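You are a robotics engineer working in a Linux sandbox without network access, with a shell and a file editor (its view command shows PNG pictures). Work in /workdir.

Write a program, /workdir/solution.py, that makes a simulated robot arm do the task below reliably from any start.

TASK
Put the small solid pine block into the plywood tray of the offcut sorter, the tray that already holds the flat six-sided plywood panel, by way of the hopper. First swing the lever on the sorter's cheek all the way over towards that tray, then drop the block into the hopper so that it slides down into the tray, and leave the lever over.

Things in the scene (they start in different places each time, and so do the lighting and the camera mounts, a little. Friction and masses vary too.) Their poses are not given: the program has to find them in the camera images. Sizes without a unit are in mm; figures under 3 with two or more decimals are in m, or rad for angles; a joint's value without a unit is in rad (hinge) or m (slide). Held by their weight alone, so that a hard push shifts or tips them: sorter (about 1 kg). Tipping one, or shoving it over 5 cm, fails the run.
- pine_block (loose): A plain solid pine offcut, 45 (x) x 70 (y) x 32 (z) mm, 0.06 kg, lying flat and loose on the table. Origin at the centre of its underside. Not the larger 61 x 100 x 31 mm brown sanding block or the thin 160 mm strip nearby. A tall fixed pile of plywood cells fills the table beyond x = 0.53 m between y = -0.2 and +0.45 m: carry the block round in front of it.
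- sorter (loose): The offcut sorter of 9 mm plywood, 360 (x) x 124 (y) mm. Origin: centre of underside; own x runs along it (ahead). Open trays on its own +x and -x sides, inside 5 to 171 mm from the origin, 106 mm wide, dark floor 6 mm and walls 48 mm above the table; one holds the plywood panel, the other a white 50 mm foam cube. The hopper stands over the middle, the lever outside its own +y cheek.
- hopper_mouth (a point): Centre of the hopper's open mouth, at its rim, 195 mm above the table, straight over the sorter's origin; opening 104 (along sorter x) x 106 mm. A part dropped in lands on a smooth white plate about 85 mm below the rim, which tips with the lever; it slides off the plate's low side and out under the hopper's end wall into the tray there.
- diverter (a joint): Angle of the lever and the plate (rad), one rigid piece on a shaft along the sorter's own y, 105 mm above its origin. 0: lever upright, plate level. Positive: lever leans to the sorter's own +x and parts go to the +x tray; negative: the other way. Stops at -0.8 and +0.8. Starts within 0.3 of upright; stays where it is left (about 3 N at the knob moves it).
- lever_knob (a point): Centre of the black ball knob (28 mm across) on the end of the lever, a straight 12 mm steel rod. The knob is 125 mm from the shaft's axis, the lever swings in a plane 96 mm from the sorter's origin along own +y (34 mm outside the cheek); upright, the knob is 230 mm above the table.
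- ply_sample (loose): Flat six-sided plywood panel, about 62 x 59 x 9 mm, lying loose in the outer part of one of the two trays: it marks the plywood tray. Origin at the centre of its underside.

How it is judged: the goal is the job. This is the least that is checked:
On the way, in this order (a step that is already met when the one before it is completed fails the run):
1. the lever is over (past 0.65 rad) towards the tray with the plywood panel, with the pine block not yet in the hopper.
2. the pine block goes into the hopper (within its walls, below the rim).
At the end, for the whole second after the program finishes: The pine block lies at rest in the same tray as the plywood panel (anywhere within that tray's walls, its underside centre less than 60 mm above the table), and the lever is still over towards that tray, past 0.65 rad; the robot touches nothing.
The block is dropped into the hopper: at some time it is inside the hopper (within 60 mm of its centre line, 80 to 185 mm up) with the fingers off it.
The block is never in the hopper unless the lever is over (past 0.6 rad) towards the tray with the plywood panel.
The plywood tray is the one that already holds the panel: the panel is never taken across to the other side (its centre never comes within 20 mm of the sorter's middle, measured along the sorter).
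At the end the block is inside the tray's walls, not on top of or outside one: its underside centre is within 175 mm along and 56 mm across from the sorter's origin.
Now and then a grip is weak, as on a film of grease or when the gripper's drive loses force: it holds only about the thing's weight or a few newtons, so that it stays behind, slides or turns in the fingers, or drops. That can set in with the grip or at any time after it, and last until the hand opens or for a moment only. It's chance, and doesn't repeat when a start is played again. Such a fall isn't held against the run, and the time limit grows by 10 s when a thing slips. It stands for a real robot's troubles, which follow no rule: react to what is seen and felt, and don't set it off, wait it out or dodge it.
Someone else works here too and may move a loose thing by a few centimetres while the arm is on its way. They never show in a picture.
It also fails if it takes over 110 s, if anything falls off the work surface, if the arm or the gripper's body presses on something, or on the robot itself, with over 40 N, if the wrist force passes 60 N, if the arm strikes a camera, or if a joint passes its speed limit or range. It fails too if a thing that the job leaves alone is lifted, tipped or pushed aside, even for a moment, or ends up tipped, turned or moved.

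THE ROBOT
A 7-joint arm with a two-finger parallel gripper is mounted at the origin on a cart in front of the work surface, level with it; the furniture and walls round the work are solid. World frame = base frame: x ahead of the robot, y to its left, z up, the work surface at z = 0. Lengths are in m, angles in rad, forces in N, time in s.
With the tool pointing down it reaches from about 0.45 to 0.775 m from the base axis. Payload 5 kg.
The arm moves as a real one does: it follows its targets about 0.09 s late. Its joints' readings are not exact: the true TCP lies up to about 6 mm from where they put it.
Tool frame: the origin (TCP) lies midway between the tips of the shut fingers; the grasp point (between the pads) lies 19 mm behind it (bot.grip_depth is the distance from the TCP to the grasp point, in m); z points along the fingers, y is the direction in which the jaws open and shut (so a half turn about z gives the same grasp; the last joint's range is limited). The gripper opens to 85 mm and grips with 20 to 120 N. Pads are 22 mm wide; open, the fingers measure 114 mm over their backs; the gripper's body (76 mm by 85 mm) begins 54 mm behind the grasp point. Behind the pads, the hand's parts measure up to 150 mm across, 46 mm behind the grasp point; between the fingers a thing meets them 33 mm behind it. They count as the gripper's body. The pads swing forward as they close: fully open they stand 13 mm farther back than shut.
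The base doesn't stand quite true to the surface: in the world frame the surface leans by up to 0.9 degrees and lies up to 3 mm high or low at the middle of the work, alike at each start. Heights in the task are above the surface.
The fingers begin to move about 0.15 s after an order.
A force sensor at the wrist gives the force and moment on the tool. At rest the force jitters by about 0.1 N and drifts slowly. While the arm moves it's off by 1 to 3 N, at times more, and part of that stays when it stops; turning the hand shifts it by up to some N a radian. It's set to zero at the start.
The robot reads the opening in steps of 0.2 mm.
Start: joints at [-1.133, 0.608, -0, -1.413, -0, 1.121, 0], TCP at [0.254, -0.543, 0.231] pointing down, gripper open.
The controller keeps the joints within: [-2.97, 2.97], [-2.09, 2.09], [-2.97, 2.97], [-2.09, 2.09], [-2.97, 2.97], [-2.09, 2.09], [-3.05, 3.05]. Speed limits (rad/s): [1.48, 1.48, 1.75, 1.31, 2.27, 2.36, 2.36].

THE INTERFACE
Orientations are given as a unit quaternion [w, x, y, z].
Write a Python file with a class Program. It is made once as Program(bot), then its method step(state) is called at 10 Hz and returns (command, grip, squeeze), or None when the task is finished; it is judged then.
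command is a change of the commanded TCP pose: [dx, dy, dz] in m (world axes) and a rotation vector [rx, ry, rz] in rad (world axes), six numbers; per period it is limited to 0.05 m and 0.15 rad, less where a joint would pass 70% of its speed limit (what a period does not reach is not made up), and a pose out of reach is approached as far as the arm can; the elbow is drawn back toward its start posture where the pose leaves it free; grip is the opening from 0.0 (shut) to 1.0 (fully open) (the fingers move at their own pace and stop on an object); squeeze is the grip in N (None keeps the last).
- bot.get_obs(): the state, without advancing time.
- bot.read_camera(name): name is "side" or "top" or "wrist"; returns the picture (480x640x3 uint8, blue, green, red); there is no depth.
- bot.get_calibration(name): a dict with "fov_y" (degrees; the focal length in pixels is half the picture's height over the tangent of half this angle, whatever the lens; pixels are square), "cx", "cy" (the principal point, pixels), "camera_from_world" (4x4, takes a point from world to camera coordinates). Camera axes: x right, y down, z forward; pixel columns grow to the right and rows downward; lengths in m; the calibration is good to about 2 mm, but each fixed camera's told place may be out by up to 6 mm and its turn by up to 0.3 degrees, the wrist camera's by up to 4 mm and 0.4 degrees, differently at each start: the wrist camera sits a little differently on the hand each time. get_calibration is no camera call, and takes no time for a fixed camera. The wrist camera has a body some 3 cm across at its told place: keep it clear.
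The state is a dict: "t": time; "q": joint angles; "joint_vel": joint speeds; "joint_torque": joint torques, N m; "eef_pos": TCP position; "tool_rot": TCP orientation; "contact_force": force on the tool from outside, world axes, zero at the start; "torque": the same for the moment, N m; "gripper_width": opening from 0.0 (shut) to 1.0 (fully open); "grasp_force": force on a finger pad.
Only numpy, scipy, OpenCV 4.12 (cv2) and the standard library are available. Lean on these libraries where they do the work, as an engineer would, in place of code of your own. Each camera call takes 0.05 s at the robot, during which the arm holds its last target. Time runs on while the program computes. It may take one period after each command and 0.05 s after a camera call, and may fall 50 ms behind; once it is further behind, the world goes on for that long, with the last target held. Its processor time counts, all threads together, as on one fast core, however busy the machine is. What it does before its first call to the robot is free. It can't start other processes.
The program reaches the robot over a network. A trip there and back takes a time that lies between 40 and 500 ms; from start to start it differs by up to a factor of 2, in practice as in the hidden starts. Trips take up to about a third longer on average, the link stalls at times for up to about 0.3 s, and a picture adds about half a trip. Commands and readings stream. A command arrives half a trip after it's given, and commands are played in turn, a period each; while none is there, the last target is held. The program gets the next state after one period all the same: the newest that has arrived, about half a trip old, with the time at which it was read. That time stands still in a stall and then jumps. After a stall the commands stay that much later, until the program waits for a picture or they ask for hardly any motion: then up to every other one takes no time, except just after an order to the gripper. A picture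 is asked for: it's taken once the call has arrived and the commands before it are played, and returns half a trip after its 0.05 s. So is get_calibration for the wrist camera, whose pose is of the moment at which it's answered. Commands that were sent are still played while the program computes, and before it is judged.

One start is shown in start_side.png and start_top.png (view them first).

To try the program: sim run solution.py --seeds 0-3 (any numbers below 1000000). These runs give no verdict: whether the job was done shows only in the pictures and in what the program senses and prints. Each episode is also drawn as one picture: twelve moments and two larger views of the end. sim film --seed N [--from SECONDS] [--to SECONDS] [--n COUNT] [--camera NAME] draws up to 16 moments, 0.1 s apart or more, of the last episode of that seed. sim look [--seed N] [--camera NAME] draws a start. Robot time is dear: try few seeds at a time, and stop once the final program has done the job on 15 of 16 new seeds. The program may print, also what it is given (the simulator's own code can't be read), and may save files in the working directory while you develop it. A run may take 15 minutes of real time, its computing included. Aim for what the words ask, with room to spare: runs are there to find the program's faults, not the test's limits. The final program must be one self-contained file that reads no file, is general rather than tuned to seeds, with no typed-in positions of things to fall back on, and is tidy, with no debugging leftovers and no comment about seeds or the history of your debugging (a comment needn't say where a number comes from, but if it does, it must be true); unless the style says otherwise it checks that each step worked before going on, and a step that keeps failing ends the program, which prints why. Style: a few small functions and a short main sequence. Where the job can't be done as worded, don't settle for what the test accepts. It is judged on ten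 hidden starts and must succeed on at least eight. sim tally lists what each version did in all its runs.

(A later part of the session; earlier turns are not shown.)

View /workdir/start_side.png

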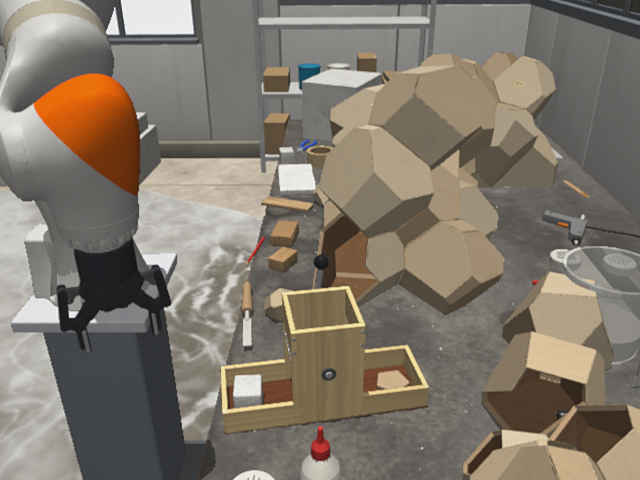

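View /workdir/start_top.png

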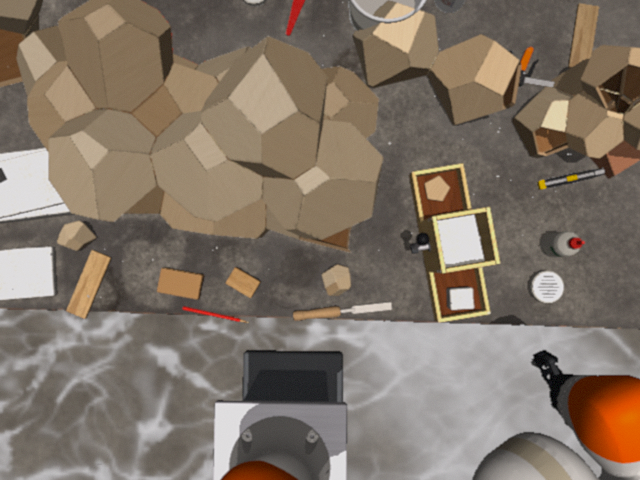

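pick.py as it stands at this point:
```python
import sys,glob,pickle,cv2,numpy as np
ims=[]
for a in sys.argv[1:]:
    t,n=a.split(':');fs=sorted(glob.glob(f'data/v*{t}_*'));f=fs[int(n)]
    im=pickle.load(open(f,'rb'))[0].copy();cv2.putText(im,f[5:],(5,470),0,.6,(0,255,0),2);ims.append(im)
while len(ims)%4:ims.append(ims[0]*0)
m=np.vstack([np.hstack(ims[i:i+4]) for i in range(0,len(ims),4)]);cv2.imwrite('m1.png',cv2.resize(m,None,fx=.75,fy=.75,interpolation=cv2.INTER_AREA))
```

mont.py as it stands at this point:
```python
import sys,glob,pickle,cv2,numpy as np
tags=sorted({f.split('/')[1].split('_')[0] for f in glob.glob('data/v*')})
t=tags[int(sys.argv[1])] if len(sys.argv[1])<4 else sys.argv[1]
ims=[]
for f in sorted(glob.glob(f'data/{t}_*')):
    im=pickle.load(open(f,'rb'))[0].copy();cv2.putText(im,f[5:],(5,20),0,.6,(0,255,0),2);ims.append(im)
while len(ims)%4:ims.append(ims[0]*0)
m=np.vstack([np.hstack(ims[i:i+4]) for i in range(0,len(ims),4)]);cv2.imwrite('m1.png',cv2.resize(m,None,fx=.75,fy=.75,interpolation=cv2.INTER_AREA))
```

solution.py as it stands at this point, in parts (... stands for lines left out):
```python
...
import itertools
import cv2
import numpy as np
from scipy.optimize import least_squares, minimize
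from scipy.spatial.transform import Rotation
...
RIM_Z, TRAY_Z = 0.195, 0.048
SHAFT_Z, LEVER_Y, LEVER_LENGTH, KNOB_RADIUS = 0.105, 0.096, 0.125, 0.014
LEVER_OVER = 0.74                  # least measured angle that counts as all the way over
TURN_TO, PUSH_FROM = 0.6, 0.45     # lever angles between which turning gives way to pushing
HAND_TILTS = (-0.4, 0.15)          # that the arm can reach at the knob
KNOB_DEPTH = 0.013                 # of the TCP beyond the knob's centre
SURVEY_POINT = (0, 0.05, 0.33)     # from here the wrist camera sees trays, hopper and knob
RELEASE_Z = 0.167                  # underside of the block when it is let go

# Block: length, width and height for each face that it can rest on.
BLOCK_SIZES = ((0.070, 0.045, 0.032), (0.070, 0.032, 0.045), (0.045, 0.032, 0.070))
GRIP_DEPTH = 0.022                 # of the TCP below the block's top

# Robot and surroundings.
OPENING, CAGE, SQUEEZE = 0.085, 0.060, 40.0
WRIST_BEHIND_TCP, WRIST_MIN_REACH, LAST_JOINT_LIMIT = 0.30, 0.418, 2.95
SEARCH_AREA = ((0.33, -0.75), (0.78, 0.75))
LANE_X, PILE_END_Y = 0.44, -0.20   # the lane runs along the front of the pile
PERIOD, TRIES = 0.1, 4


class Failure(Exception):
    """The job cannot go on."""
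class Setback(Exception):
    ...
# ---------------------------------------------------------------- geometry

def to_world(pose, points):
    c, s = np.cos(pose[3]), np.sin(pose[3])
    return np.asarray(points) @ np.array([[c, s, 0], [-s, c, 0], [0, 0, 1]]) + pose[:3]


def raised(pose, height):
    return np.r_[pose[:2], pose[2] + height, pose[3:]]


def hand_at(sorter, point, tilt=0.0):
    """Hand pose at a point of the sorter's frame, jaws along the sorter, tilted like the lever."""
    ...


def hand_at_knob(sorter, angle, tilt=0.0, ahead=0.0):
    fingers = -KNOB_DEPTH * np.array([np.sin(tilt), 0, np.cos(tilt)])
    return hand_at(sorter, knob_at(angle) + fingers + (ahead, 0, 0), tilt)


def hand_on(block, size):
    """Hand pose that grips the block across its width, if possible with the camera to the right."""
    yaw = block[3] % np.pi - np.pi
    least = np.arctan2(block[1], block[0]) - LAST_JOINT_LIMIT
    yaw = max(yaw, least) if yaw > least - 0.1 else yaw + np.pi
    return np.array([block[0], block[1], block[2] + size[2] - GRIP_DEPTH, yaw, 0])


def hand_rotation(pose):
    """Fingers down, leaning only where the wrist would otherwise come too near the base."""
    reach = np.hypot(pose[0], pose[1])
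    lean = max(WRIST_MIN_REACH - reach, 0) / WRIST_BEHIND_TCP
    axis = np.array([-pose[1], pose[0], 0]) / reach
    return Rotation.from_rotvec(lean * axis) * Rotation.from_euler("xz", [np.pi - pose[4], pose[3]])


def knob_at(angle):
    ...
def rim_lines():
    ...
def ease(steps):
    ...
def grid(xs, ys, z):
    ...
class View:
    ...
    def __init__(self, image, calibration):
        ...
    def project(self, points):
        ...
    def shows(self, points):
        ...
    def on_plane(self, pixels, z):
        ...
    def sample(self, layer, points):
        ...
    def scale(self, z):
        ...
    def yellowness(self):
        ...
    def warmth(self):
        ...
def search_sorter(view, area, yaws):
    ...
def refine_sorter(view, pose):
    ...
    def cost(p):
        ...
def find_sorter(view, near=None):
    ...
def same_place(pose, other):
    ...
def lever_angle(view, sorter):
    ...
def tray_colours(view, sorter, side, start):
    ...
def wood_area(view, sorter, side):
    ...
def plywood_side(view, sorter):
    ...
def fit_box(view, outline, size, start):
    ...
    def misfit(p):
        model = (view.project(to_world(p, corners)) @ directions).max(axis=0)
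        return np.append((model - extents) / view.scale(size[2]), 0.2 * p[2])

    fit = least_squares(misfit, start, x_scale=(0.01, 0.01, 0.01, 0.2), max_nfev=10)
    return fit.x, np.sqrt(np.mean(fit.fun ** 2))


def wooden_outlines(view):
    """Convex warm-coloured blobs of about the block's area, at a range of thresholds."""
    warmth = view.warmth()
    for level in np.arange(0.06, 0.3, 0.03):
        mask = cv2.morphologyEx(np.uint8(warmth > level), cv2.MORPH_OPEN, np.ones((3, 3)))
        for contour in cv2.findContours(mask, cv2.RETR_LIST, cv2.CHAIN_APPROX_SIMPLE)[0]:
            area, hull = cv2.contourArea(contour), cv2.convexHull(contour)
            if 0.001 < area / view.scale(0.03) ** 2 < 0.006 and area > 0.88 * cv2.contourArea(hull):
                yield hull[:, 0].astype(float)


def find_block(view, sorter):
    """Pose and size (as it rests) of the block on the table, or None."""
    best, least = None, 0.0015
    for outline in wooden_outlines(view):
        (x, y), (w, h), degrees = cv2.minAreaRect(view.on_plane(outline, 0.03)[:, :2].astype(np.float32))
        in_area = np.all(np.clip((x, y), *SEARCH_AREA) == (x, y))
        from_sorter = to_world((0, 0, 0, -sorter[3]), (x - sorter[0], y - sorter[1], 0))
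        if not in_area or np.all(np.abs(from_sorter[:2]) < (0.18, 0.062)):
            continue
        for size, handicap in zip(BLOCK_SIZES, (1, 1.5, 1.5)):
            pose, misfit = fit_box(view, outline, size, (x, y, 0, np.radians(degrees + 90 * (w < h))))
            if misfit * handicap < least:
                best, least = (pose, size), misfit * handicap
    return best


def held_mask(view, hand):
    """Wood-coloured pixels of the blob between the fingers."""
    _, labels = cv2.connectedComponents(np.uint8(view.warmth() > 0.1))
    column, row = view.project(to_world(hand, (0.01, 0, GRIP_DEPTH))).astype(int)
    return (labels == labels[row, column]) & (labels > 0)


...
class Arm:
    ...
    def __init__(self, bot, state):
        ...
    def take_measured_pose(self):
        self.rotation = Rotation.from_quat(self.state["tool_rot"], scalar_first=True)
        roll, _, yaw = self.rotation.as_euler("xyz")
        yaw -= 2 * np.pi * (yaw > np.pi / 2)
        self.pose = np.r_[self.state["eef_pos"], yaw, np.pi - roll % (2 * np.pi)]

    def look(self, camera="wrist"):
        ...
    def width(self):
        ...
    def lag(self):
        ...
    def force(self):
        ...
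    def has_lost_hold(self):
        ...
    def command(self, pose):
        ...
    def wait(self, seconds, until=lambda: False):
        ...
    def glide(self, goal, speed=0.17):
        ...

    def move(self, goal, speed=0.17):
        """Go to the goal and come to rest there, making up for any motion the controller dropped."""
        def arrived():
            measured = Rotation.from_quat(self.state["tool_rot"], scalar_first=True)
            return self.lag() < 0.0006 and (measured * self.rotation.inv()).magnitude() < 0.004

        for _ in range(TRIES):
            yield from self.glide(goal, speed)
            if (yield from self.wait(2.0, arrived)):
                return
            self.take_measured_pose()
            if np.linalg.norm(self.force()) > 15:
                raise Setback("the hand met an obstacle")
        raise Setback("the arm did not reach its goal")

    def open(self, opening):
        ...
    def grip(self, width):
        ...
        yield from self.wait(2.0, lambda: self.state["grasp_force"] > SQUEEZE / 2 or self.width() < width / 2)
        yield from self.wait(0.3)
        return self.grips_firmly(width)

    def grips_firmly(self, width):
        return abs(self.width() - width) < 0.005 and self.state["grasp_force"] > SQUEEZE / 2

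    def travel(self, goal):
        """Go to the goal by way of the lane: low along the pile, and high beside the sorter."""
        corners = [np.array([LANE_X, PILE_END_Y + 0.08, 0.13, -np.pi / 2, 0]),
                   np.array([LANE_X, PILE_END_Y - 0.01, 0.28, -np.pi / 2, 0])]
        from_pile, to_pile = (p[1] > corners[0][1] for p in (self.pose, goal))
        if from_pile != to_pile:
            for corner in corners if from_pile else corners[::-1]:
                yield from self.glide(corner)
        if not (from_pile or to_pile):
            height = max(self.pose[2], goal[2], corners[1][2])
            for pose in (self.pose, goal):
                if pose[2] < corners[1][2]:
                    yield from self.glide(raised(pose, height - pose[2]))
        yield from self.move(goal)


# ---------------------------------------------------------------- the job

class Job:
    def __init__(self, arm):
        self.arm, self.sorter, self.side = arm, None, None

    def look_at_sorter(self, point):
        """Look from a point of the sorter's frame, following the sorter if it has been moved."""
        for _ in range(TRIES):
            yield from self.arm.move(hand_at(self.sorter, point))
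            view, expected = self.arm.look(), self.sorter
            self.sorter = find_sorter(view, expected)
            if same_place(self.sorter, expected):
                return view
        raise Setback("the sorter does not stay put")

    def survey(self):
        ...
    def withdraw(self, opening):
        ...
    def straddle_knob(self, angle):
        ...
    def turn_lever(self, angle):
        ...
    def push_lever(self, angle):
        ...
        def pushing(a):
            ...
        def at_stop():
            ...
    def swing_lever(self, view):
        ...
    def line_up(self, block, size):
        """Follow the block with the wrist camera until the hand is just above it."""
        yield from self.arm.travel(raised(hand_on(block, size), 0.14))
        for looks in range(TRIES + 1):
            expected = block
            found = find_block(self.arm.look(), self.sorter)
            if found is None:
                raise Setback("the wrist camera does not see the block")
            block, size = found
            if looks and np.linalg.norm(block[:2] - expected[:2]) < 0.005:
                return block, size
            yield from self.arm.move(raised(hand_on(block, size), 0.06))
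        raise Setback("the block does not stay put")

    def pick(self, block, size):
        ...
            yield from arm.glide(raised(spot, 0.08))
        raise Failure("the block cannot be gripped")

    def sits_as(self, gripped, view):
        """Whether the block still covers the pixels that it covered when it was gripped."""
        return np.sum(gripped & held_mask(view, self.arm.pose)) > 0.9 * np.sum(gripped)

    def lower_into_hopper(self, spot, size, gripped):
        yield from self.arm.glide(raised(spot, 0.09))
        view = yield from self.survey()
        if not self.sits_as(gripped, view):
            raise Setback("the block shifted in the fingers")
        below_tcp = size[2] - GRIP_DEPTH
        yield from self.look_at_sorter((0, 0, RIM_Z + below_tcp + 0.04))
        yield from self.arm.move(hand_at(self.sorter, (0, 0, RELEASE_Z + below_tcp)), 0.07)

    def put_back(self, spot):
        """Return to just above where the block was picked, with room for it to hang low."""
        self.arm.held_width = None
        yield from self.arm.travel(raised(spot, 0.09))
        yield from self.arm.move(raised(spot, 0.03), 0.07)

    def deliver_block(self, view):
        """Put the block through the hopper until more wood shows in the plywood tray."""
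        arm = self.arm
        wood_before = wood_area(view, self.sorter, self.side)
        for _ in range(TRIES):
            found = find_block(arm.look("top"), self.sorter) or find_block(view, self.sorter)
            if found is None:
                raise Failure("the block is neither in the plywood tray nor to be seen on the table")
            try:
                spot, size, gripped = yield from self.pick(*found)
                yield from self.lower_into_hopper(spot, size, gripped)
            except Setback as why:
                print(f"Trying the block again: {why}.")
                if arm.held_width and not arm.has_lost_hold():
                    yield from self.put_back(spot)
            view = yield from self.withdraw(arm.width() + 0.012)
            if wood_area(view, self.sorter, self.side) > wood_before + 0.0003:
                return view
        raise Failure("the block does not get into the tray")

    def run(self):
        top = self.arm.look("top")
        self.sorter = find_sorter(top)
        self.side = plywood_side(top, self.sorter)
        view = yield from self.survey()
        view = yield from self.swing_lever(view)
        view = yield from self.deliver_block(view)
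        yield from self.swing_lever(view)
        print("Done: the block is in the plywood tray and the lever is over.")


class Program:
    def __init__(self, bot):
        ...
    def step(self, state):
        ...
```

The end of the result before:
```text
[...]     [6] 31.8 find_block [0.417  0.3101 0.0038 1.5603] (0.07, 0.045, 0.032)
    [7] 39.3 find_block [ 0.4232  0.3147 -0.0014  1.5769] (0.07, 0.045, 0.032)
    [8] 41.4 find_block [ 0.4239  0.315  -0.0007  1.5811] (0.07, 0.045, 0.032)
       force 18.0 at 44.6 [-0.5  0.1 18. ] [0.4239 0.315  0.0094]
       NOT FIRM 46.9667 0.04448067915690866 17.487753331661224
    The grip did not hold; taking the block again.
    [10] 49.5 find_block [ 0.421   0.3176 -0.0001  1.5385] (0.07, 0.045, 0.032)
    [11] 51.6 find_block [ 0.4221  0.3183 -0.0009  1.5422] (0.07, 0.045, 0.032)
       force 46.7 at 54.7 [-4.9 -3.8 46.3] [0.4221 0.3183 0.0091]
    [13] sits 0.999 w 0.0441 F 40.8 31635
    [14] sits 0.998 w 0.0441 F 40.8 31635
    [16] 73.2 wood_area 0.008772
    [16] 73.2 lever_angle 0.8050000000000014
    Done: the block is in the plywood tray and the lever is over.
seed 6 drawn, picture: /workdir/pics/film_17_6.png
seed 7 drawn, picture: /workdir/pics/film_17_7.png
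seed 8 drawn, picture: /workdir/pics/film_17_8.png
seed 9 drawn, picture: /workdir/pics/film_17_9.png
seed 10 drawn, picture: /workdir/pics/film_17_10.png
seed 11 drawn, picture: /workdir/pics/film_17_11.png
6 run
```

```bash
cd /workdir; python3 - <<'E'
s=open('solution.py').read()
def rep(a,b,new):
    global s
    i=s.index(a);j=s.index(b,i);s=s[:i]+new+s[j:]
def sub(a,b):
    global s
    assert a in s,a
    s=s.replace(a,b)
rep('def hand_on','def hand_rotation','''def hand_on(block, size, sorter):
    """Hand pose that grips the block across its width, clear of the hopper and the lever."""
    bearing = np.arctan2(block[1], block[0])
    for yaw in block[3] % np.pi - (np.pi, 0):    # camera to the right, else to the left
        reachable = np.clip(yaw, bearing - LAST_JOINT_LIMIT, bearing + LAST_JOINT_LIMIT)
        hand = np.array([block[0], block[1], block[2] + size[2] - GRIP_DEPTH, reachable, 0])
        outline = to_local(sorter, to_world(hand, HAND_OUTLINE))
        if abs(yaw - reachable) < 0.1 and not np.all(np.abs(outline[:, :2]) < (0.19, 0.115), axis=1).any():
            return hand
    raise Failure("there is no room for the hand where the block lies")


''')
sub('''def raised(''','''def to_local(pose, points):
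    return to_world((0, 0, 0, -pose[3]), np.subtract(points, pose[:3]))


def raised(''')
sub('''        from_sorter = to_world((0, 0, 0, -sorter[3]), (x - sorter[0], y - sorter[1], 0))
        if not in_area or np.all(np.abs(from_sorter[:2]) < (0.18, 0.062)):''','''        in_sorter = np.all(np.abs(to_local(sorter, (x, y, 0))[:2]) < (0.18, 0.062))
        if in_sorter or not in_area:''')
sub("SEARCH_AREA = (","HAND_OUTLINE = ((0.04, 0.075, 0), (0.04, -0.075, 0), (-0.04, 0.075, 0), (-0.04, -0.075, 0), (0.11, 0, 0))\nSEARCH_AREA = (")
s=s.replace("hand_on(block, size)","hand_on(block, size, self.sorter)")
sub("np.array([block[0], block[1], block[2]","np.array([block[0], block[1], block[2]")
sub('''        yaw -= 2 * np.pi * (yaw > np.pi / 2)
        self.pose = np.r_[self.state["eef_pos"], yaw, np.pi - roll % (2 * np.pi)]''','''        x, y, z = self.state["eef_pos"]
        yaw = np.unwrap([np.arctan2(y, x), yaw])[1]
        self.pose = np.array([x, y, z, yaw, np.pi - roll % (2 * np.pi)])''')
rep('    def lower_into_hopper','    def put_back','''    def lower_into_hopper(self, spot, size, gripped):
        below_tcp = size[2] - GRIP_DEPTH
        over_mouth = (0, 0, RIM_Z + below_tcp + 0.05)
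        yield from self.arm.glide(raised(spot, 0.09))
        yield from self.arm.travel(hand_at(self.sorter, over_mouth))
        view = yield from self.look_at_sorter(over_mouth)
        if not self.sits_as(gripped, view):
            raise Setback("the block shifted in the fingers")
        yield from self.arm.move(hand_at(self.sorter, (0, 0, RELEASE_Z + below_tcp)), 0.07)

''')
sub("> 0.9 * np.sum(gripped)","> 0.95 * np.sum(gripped)")
rep('    def travel','# ---------------------------------------------------------------- the job','''    def travel(self, goal):
        """Go to the goal by way of the lane: low along the pile, and high beside the sorter."""
        low = np.array([LANE_X, PILE_END_Y + 0.08, 0.13, -np.pi / 2, 0])
        high = np.array([LANE_X, PILE_END_Y - 0.01, CLEAR_Z + 0.03, -np.pi / 2, 0])
        from_lane, to_lane = self.pose[1] > low[1], goal[1] > low[1]
        route = [] if from_lane == to_lane else [low, high] if from_lane else [high, low]
        if not from_lane and self.pose[2] < CLEAR_Z:
            route.insert(0, raised(self.pose, high[2] - self.pose[2]))
        if not to_lane and goal[2] < CLEAR_Z - 0.02:
            route.append(raised(goal, high[2] - goal[2]))
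        for corner in route:
            yield from self.glide(corner)
        yield from self.move(goal)


''')
sub("RELEASE_Z =","CLEAR_Z = 0.26                     # a TCP this high passes over the sorter and its knob\nRELEASE_Z =")
sub('''        for _ in range(TRIES):
            yield from self.arm.move(hand_at(self.sorter, point))
            view, expected''','''        for _ in range(TRIES):
            yield from self.arm.move(hand_at(self.sorter, point))
            view, expected''')
sub('''        for _ in range(TRIES):
            yield from self.glide(goal, speed)
''','''        for _ in range(TRIES):
            if not np.allclose(goal, self.pose):
                yield from self.glide(goal, speed)
''')
open('solution.py','w').write(s)
E
cat > inj.py <<'E'
_st3=Program.step
def _ps3(self,state):
    r=_st3(self,state)
    if r is None: return r
    if self.arm.held_width and 'drop' not in _S and state['eef_pos'][1]<DROP_Y and state['eef_pos'][2]>0.08:
        _S['drop']=0;print('INJECT',state['t'],state['eef_pos'])
    if _S.get('drop',9)<2:
        _S['drop']+=1;return r[0],0.65,r[2]
    return r
Program.step=_ps3
E
(cat solution.py dbg.py; echo DROP_Y=0.0; cat inj.py) > dev_inj.py; sim run dev_inj.py --seeds 8 | grep -v refine_sorter
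(cat solution.py dbg.py; echo DROP_Y=-0.13; cat inj.py) > dev_inj2.py; sim run dev_inj2.py --seeds 3 | grep -v refine_sorter;  python3 pick.py 67320:-1 67322:-1 67331:-1 73544:-1 73691:-1
```

View /workdir/m1.png

```text
seed 8: ran (94.67 s, 2.15 s of it while the program computed)
  peaks (forces smoothed over 0.04 s; joint_speed as a share of its limit): {'wrist_N': 12.5, 'joint_speed': 0.52}; upsets: ['pine_block was moved 16 mm at 36.8 s']
  printed:
    tag 179921988711
    [0] 0.0 plywood_side 1
    [1] 4.2 lever_angle -0.16999999999999937
    [2] 6.1 lever_angle -0.16499999999999937
    [3] 14.7 lever_angle 0.3400000000000011
       force 8.4 at 17.0 [-0.1  2.1  8.2] [ 0.5642 -0.2831  0.2188]
    [4] 20.9 lever_angle 0.5950000000000014
       force 11.8 at 27.7 [-4.2  0.1 11.1] [ 0.6266 -0.2768  0.1874]
    [5] 30.7 lever_angle 0.8100000000000015
    [5] 30.7 wood_area 0.005379999999999999
    [6] 30.7 find_block [0.4525 0.2775 0.0016 1.6706] (0.07, 0.045, 0.032)
    [7] 37.8 find_block [ 0.4617  0.2935 -0.0013  1.6851] (0.07, 0.045, 0.032)
    [8] 39.7 find_block [0.4624 0.2925 0.0021 1.688 ] (0.07, 0.045, 0.032)
       force 7.3 at 42.9 [-0.4 -0.2  7.3] [0.4626 0.2926 0.0123]
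    [10] sits 0.998 w 0.0441 F 40.8 30493
    INJECT 48.6917 [ 0.4456 -0.0197  0.1232]
    Trying the block again: the block fell out of the fingers.
    [11] 53.6 wood_area 0.005448
    [12] 53.6 find_block [ 0.4161 -0.0565  0.0001  2.5785] (0.045, 0.032, 0.07)
    [13] 59.8 find_block None
    Trying the block again: the wrist camera does not see the block.
    [14] 66.4 wood_area 0.005428
    [15] 66.4 find_block [ 0.4161 -0.0565  0.0001  2.5786] (0.045, 0.032, 0.07)
    [16] 72.7 find_block None
    Trying the block again: the wrist camera does not see the block.
    [17] 79.3 wood_area 0.005436
    [18] 79.3 find_block None
    [18] 79.3 find_block [ 0.4151 -0.045   0.0019  2.544 ] (0.045, 0.032, 0.07)
    [19] 85.7 find_block None
    Trying the block again: the wrist camera does not see the block.
    [20] 92.3 wood_area 0.005436
    Stopped: the block does not get into the tray.
seed 8 drawn, picture: /workdir/pics/film_18_8.png
1 run
seed 3: ran (71.68 s, 1.39 s of it while the program computed)
  peaks (forces smoothed over 0.04 s; joint_speed as a share of its limit): {'wrist_N': 15.05, 'joint_speed': 0.57}; upsets: ['pine_block was moved 25 mm at 26.3 s']
  printed:
    tag 179921998432
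    [0] 0.0 plywood_side -1
    [1] 3.6 lever_angle 0.06000000000000083
    [2] 5.2 lever_angle 0.06000000000000083
    [3] 13.6 lever_angle -0.47499999999999964
       force 7.9 at 19.7 [ 3.3 -0.1  7.2] [ 0.4124 -0.3395  0.1885]
    [4] 22.7 lever_angle -0.7849999999999999
    [4] 22.7 wood_area 0.005848
    [5] 22.7 find_block [ 0.4472  0.0526 -0.0003  1.7839] (0.07, 0.045, 0.032)
    [6] 28.2 find_block [0.4337 0.0797 0.004  1.7629] (0.07, 0.045, 0.032)
    [7] 29.8 find_block [0.4337 0.0802 0.002  1.7702] (0.07, 0.045, 0.032)
       force 13.6 at 32.5 [-1.7 -0.3 13.5] [0.4337 0.0802 0.0122]
    [9] sits 0.999 w 0.0441 F 40.8 32083
    INJECT 37.5917 [ 0.44   -0.1309  0.1494]
    Trying the block again: the block fell out of the fingers.
    [10] 41.4 wood_area 0.005948
    [11] 41.4 find_block [ 0.43   -0.2505 -0.0032  1.6763] (0.07, 0.045, 0.032)
    [12] 49.7 find_block [ 0.4299 -0.247   0.0031  1.6825] (0.07, 0.045, 0.032)
    [13] 51.4 find_block [ 0.4303 -0.2466  0.0062  1.6789] (0.07, 0.045, 0.032)
       force 13.8 at 54.1 [-1.9  0.8 13.6] [ 0.4304 -0.2467  0.0165]
    [15] sits 0.997 w 0.0441 F 40.6 32119
    [16] sits 0.995 w 0.0441 F 40.7 32119
    [17] 69.6 wood_area 0.007468
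    [17] 69.6 lever_angle -0.7899999999999999
    Done: the block is in the plywood tray and the lever is over.
seed 3 drawn, picture: /workdir/pics/film_19_3.png
1 run
```

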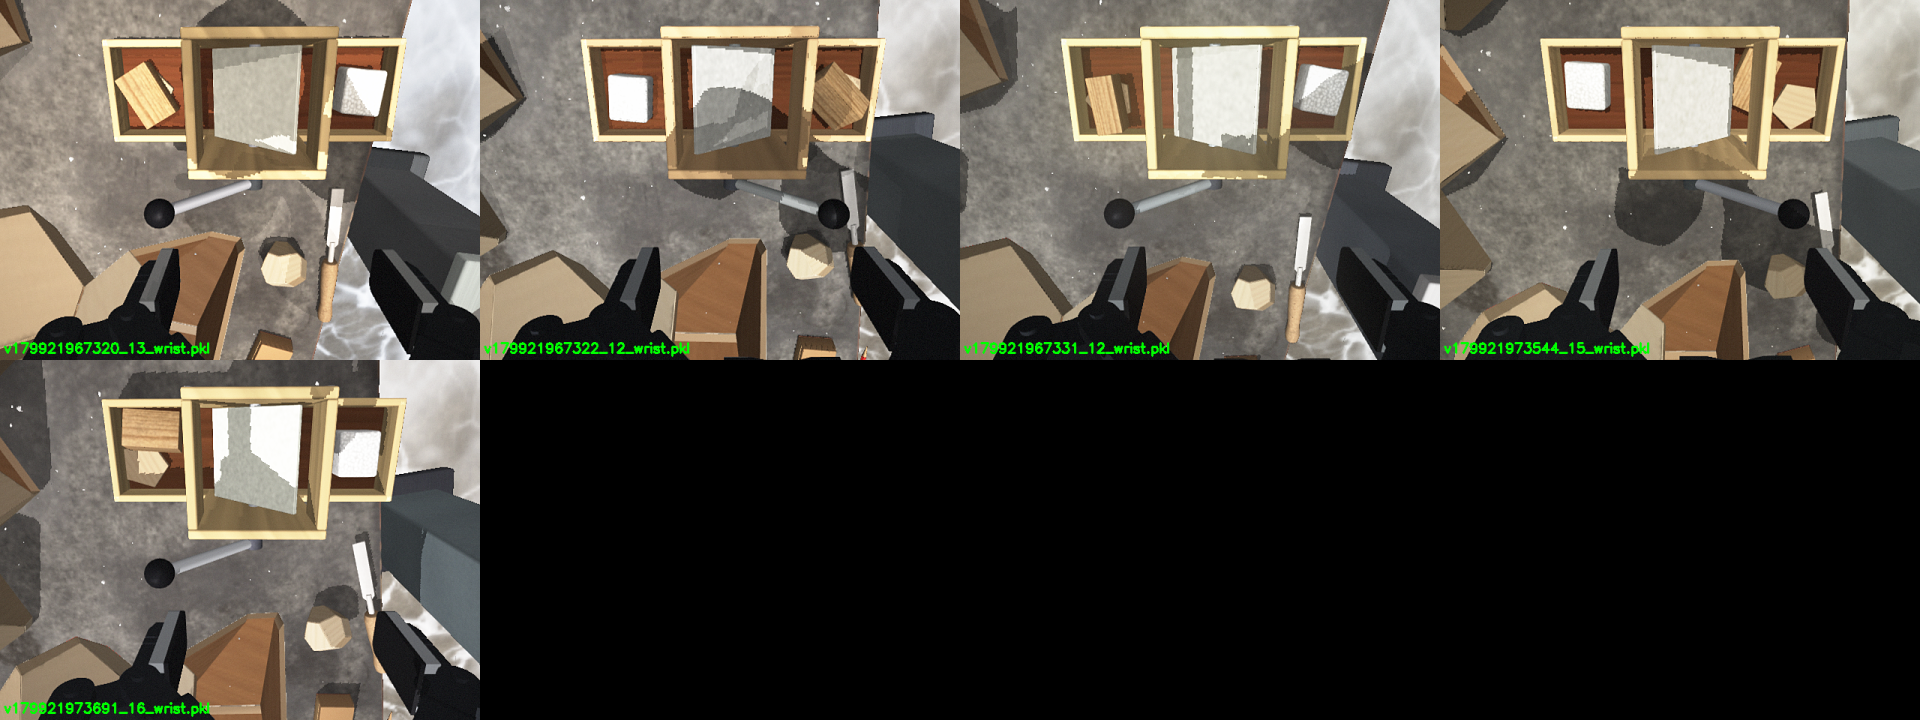

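```bash
cd /workdir; python3 pick.py 88711:12 88711:13 88711:18 88711:19 98432:11 98432:12 98432:13 98432:16; sim film --seed 11 --from 67.5 --to 70.5 --n 16 --camera side
```

View /workdir/m1.png

View /workdir/pics/film_17_11.png

```text
picture: /workdir/pics/part_1_11.png
```

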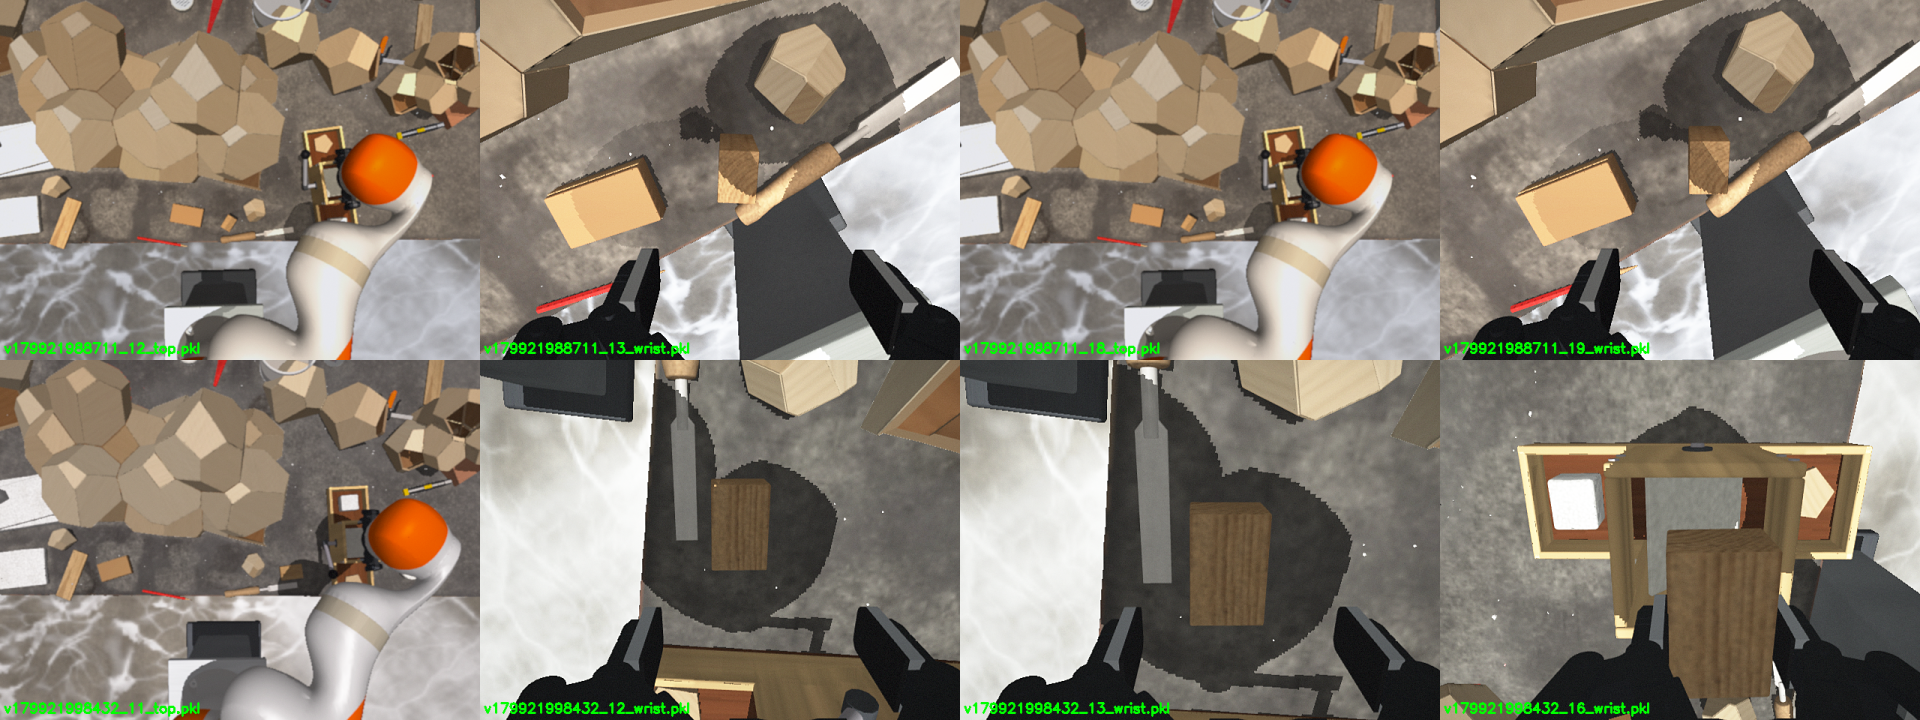

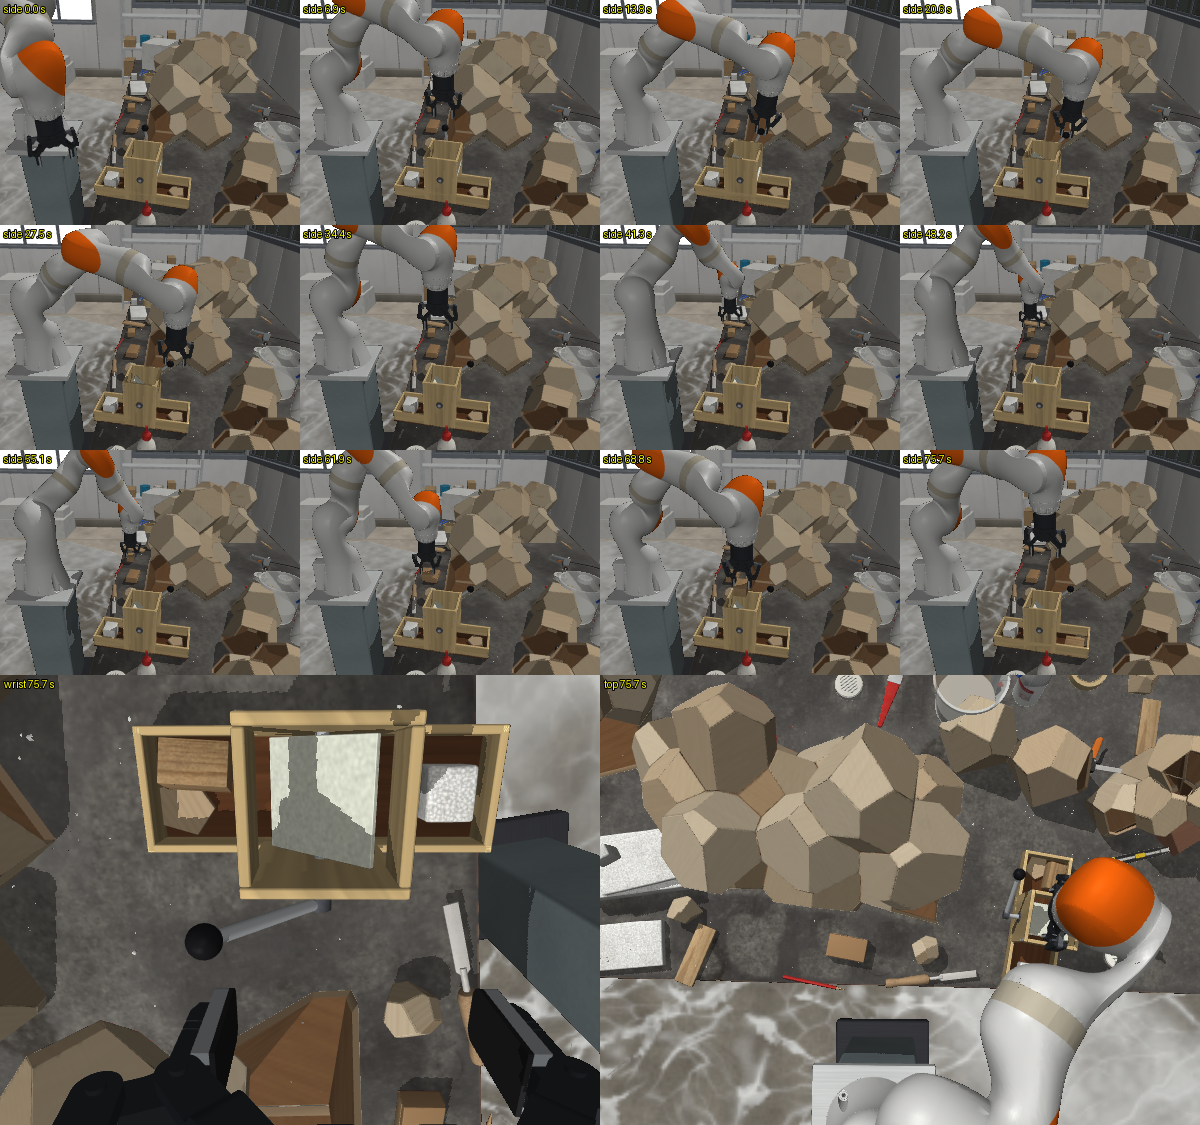

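```bash
cd /workdir; python3 - <<'E'
s=open('solution.py').read()
def rep(a,b,new):
    global s
    i=s.index(a);j=s.index(b,i);s=s[:i]+new+s[j:]
def sub(a,b):
    global s
    assert a in s,a
    s=s.replace(a,b)
sub('''def wooden_outlines(view):
    """Convex warm-coloured blobs of about the block's area, at a range of thresholds."""
    warmth = view.warmth()
''','''def wooden_outlines(view, earlier):
    """Convex warm-coloured blobs of about the block's area, at a range of thresholds."""
    warmth = view.warmth()
    if earlier:
        warmth[earlier.warmth() > WOOD_WARMTH] = 0
''')
sub('''def find_block(view, sorter):
    """Pose and size (as it rests) of the block on the table, or None."""''','''def find_block(view, sorter, earlier=None):
    """Pose and size (as it rests) of the block on the table, or None.

    Wood that also shows in an earlier view is ignored: that parts a fallen block from its neighbours.
    """''')
sub("wooden_outlines(view):","wooden_outlines(view, earlier):")
sub("view.warmth() > 0.1)","view.warmth() > WOOD_WARMTH)")
sub("GRIP_DEPTH = ","WOOD_WARMTH = 0.1                  # wood is above this in View.warmth, the table below\nGRIP_DEPTH = ")
sub('''def held_mask''','''def shows_wood_at(view, block, size):
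    across = np.linspace(-0.4, 0.4, 9)
    top_face = to_world(block, grid(size[0] * across, size[1] * across, size[2]))
    return np.mean(view.sample(view.warmth(), top_face) > WOOD_WARMTH) > 0.7


def held_mask''')
sub('''            expected = block
            found = find_block(self.arm.look(), self.sorter)
            if found is None:
                raise Setback("the wrist camera does not see the block")
            block, size = found
''','''            view, expected = self.arm.look(), block
            found = find_block(view, self.sorter)
            if found:
                block, size = found
            elif shows_wood_at(view, block, size):    # no clean outline: keep the estimate, grip high
                block = raised(block, max(0.004 - block[2], 0))
            else:
                raise Setback("the wrist camera does not see the block")
''')
sub('''            found = find_block(arm.look("top"), self.sorter) or find_block(view, self.sorter)
''','''            top = arm.look("top")
            found = (find_block(top, self.sorter) or find_block(top, self.sorter, first_top)
                     or find_block(view, self.sorter))
''')
sub("def deliver_block(self, view):","def deliver_block(self, view, first_top):")
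sub("self.deliver_block(view)","self.deliver_block(view, top)")
open('solution.py','w').write(s)
E
cat > t4.py <<'E'
# false-positive check: pictures in which the block is NOT on the table, and thresholds on real ones
from solution import *
import solution,pickle,glob
np.set_printoptions(precision=3,suppress=True)
L=lambda f:View(*pickle.load(open(f,'rb'))[:2])
for t in sorted({f.split('/')[1].split('_')[0] for f in glob.glob('data/v*')}):
    fs=sorted(glob.glob(f'data/{t}_*'));top=L(fs[0]);s=find_sorter(top)
    res=[];fb=solution.fit_box
    def spy(v,o,sz,st):
        r=fb(v,o,sz,st);res.append((r[1]*(1 if sz==BLOCK_SIZES[0] else 1.5),r[0]));return r
    solution.fit_box=spy;b=find_block(top,s)
    other=min(r[0] for r in res if np.linalg.norm(r[1][:2]-b[0][:2])>.03);best=min(r[0] for r in res)
    res.clear();e=find_block(L(fs[-1]),s);w=min([r[0] for r in res]+[9]);solution.fit_box=fb
    wh=[np.median((c[0]/c[2])[c[0]>=np.percentile(c[0],85)]) for c in(tray_colours(top,s,k,.085) for k in(1,-1))]
    print(t,'block %.4f next %.4f'%(best,other),'last view',e and e[0],'%.4f'%w,np.array(wh),'table warmth %.3f'%np.median(top.sample(top.warmth(),grid(np.linspace(.39,.5,20),np.linspace(-.05,.35,20),0.))))
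E
python3 t4.py
(cat solution.py dbg.py; echo DROP_Y=0.0; cat inj.py) > dev_inj.py; sim run dev_inj.py --seeds 8 | grep -v refine_sorter
```

```text
v1799218773 block 0.0006 next 0.0044 last view None 0.0027 [0.97  0.646] table warmth 0.054
v179921917785 block 0.0005 next 0.0045 last view None 0.0029 [0.929 0.604] table warmth 0.078
v179921917788 block 0.0008 next 0.0045 last view None 0.0023 [0.982 0.658] table warmth 0.046
v179921917793 block 0.0009 next 0.0043 last view None 0.0023 [0.961 0.63 ] table warmth 0.063
v179921946402 block 0.0005 next 0.0045 last view None 0.0044 [0.929 0.604] table warmth 0.078
v179921955412 block 0.0010 next 0.0028 last view None 0.0046 [1.001 0.651] table warmth 0.055
v179921955416 block 0.0008 next 0.0045 last view None 0.0025 [0.982 0.658] table warmth 0.046
v179921955422 block 0.0007 next 0.0031 last view None 0.0044 [0.621 1.013] table warmth 0.073
v179921955429 block 0.0009 next 0.0043 last view None 0.0045 [0.961 0.63 ] table warmth 0.063
v179921967320 block 0.0008 next 0.0027 last view None 0.0038 [0.6   1.021] table warmth 0.093
v179921967322 block 0.0009 next 0.0046 last view None 0.0040 [0.976 0.644] table warmth 0.051
v179921967331 block 0.0009 next 0.0046 last view None 0.0042 [0.635 0.983] table warmth 0.058
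v179921973544 block 0.0010 next 0.0042 last view None 0.0031 [0.961 0.637] table warmth 0.065
v179921973691 block 0.0007 next 0.0045 last view None 0.0026 [0.646 0.973] table warmth 0.051
v179921988711 block 0.0008 next 0.0027 last view [ 0.414 -0.041 -0.002  2.544] 0.0007 [0.6   1.021] table warmth 0.093
v179921998432 block 0.0008 next 0.0045 last view None 0.0047 [0.982 0.658] table warmth 0.046
seed 8: ran (81.02 s, 1.4 s of it while the program computed)
  peaks (forces smoothed over 0.04 s; joint_speed as a share of its limit): {'wrist_N': 10.66, 'joint_speed': 0.53}; upsets: ['pine_block was moved 16 mm at 36.7 s']
  printed:
    tag 179922011974
    [0] 0.0 plywood_side 1
    [1] 4.3 lever_angle -0.16999999999999937
    [2] 6.2 lever_angle -0.16499999999999937
    [3] 14.7 lever_angle 0.3400000000000011
       force 8.8 at 17.1 [0.5 2.4 8.4] [ 0.5642 -0.2831  0.2188]
    [4] 21.0 lever_angle 0.5950000000000014
    [5] 30.6 lever_angle 0.8100000000000015
    [5] 30.6 wood_area 0.005428
    [6] 30.6 find_block [0.4524 0.2773 0.0022 1.6672] (0.07, 0.045, 0.032)
    [7] 37.7 find_block [ 0.4617  0.2933 -0.0008  1.6861] (0.07, 0.045, 0.032)
    [8] 39.6 find_block [0.4622 0.2929 0.0015 1.6853] (0.07, 0.045, 0.032)
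       force 8.1 at 42.8 [0.2 0.2 8.1] [0.4624 0.293  0.0117]
    [10] sits 0.999 w 0.0441 F 40.8 30810
    INJECT 48.5083 [ 0.4455 -0.0213  0.1232]
    Trying the block again: the block fell out of the fingers.
    [11] 53.4 wood_area 0.005424
    [12] 53.4 find_block [ 0.4129 -0.0536 -0.0014  2.6439] (0.045, 0.032, 0.07)
    [13] 59.8 find_block None
    [14] 61.7 find_block None
       force 9.8 at 64.9 [-0.7  0.   9.8] [ 0.413  -0.0536  0.0521]
    [16] sits 0.998 w 0.0312 F 39.5 18680
    [17] sits 0.994 w 0.0312 F 39.6 18680
    [18] 78.7 wood_area 0.007255999999999999
    [18] 78.7 lever_angle 0.8050000000000014
    Done: the block is in the plywood tray and the lever is over.
seed 8 drawn, picture: /workdir/pics/film_20_8.png
1 run
```

```bash
cd /workdir; cat > t5.py <<'E'
from solution import *
import pickle,glob
np.set_printoptions(precision=3,suppress=True)
for f in sorted(glob.glob('data/v*wrist*')):
    im,c,st=pickle.load(open(f,'rb'))
    if st['grasp_force']>20 and st['gripper_width']>.45:
        v=View(im,c);w=v.warmth()
        blk=w[255:440,330:420];bg=w[130:210,290:460]
        print(f[11:],'z %.2f'%st['eef_pos'][2],'block',np.percentile(blk,[0.5,5,50]),'bg',np.percentile(bg,[50,90,99]))
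E
python3 t5.py
```

```text
18773_09_wrist.pkl z 0.11 block [0.136 0.163 0.224] bg [0.01  0.02  0.026]
18773_10_wrist.pkl z 0.39 block [0.204 0.211 0.227] bg [0.146 0.215 0.37 ]
18773_11_wrist.pkl z 0.26 block [0.202 0.211 0.227] bg [0.203 0.281 0.375]
18773_12_wrist.pkl z 0.20 block [0.197 0.209 0.227] bg [0.206 0.213 0.36 ]
1917785_14_wrist.pkl z 0.01 block [0.121 0.246 0.261] bg [0.061 0.066 0.07 ]
1917785_15_wrist.pkl z 0.04 block [0.136 0.247 0.262] bg [0.061 0.066 0.071]
1917785_16_wrist.pkl z 0.34 block [0.238 0.249 0.268] bg [0.152 0.25  0.313]
1917785_17_wrist.pkl z 0.26 block [0.24  0.249 0.268] bg [0.148 0.296 0.327]
1946402_11_wrist.pkl z 0.01 block [0.128 0.246 0.261] bg [0.061 0.066 0.07 ]
1946402_12_wrist.pkl z 0.04 block [0.134 0.247 0.262] bg [0.06  0.066 0.071]
1946402_13_wrist.pkl z 0.34 block [0.217 0.229 0.265] bg [0.14  0.233 0.341]
1946402_14_wrist.pkl z 0.25 block [0.225 0.236 0.266] bg [0.141 0.256 0.335]
1955412_09_wrist.pkl z 0.01 block [0.2   0.22  0.241] bg [0.027 0.036 0.041]
1955412_10_wrist.pkl z 0.04 block [0.205 0.222 0.242] bg [0.027 0.036 0.042]
1955412_11_wrist.pkl z 0.34 block [0.23  0.24  0.255] bg [0.082 0.259 0.384]
1955412_12_wrist.pkl z 0.25 block [0.222 0.238 0.254] bg [0.219 0.337 0.392]
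1955422_08_wrist.pkl z 0.01 block [0.068 0.224 0.249] bg [0.049 0.055 0.061]
1955422_09_wrist.pkl z 0.04 block [0.042 0.238 0.257] bg [0.05  0.056 0.061]
1955422_10_wrist.pkl z 0.34 block [0.051 0.251 0.269] bg [0.051 0.244 0.411]
1955422_11_wrist.pkl z 0.25 block [0.043 0.251 0.269] bg [0.132 0.253 0.412]
1955429_09_wrist.pkl z 0.01 block [0.091 0.108 0.206] bg [0.028 0.037 0.043]
1955429_10_wrist.pkl z 0.04 block [0.106 0.123 0.22 ] bg [0.028 0.038 0.044]
1955429_11_wrist.pkl z 0.34 block [0.209 0.221 0.247] bg [0.099 0.236 0.4  ]
1955429_12_wrist.pkl z 0.25 block [0.215 0.226 0.249] bg [0.216 0.304 0.401]
1967320_09_wrist.pkl z 0.01 block [0.068 0.244 0.264] bg [0.061 0.068 0.073]
1967320_10_wrist.pkl z 0.34 block [0.216 0.23  0.254] bg [0.027 0.23  0.378]
1967320_11_wrist.pkl z 0.34 block [0.239 0.267 0.283] bg [0.062 0.252 0.402]
1967320_12_wrist.pkl z 0.25 block [0.237 0.267 0.284] bg [0.22  0.252 0.404]
1967322_08_wrist.pkl z 0.01 block [0.217 0.223 0.238] bg [0.028 0.037 0.044]
1967322_09_wrist.pkl z 0.04 block [0.222 0.228 0.243] bg [0.028 0.039 0.046]
1967322_10_wrist.pkl z 0.34 block [0.218 0.226 0.241] bg [0.126 0.268 0.409]
1967322_11_wrist.pkl z 0.25 block [0.219 0.227 0.242] bg [0.227 0.298 0.394]
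1967331_08_wrist.pkl z 0.01 block [0.164 0.181 0.25 ] bg [0.035 0.042 0.048]
1967331_09_wrist.pkl z 0.04 block [0.161 0.179 0.25 ] bg [0.037 0.044 0.051]
1967331_10_wrist.pkl z 0.34 block [0.197 0.222 0.255] bg [0.047 0.209 0.255]
1967331_11_wrist.pkl z 0.25 block [0.2   0.221 0.256] bg [0.061 0.219 0.263]
1973544_11_wrist.pkl z 0.01 block [0.238 0.243 0.258] bg [0.054 0.059 0.063]
1973544_12_wrist.pkl z 0.04 block [0.236 0.241 0.256] bg [0.054 0.059 0.063]
1973544_13_wrist.pkl z 0.34 block [0.246 0.252 0.266] bg [0.135 0.247 0.417]
1973544_14_wrist.pkl z 0.25 block [0.245 0.252 0.266] bg [0.178 0.394 0.419]
1973691_09_wrist.pkl z 0.01 block [0.115 0.137 0.233] bg [0.037 0.043 0.048]
1973691_12_wrist.pkl z 0.01 block [0.116 0.137 0.233] bg [0.038 0.044 0.048]
1973691_13_wrist.pkl z 0.04 block [0.132 0.153 0.237] bg [0.039 0.045 0.05 ]
1973691_14_wrist.pkl z 0.34 block [0.199 0.213 0.25 ] bg [0.034 0.233 0.356]
1973691_15_wrist.pkl z 0.25 block [0.198 0.212 0.25 ] bg [0.146 0.233 0.355]
1988711_09_wrist.pkl z 0.01 block [0.068 0.244 0.264] bg [0.061 0.068 0.074]
1988711_10_wrist.pkl z 0.04 block [0.098 0.252 0.27 ] bg [0.062 0.07  0.075]
1998432_08_wrist.pkl z 0.01 block [0.202 0.207 0.223] bg [0.031 0.039 0.046]
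1998432_09_wrist.pkl z 0.04 block [0.214 0.219 0.234] bg [0.031 0.039 0.047]
1998432_14_wrist.pkl z 0.02 block [0.219 0.226 0.241] bg [0.033 0.042 0.049]
1998432_15_wrist.pkl z 0.05 block [0.219 0.226 0.241] bg [0.034 0.043 0.049]
1998432_16_wrist.pkl z 0.27 block [0.219 0.226 0.241] bg [0.22  0.289 0.384]
2011974_09_wrist.pkl z 0.01 block [0.071 0.245 0.264] bg [0.061 0.068 0.073]
2011974_10_wrist.pkl z 0.04 block [0.099 0.253 0.27 ] bg [0.062 0.07  0.075]
```

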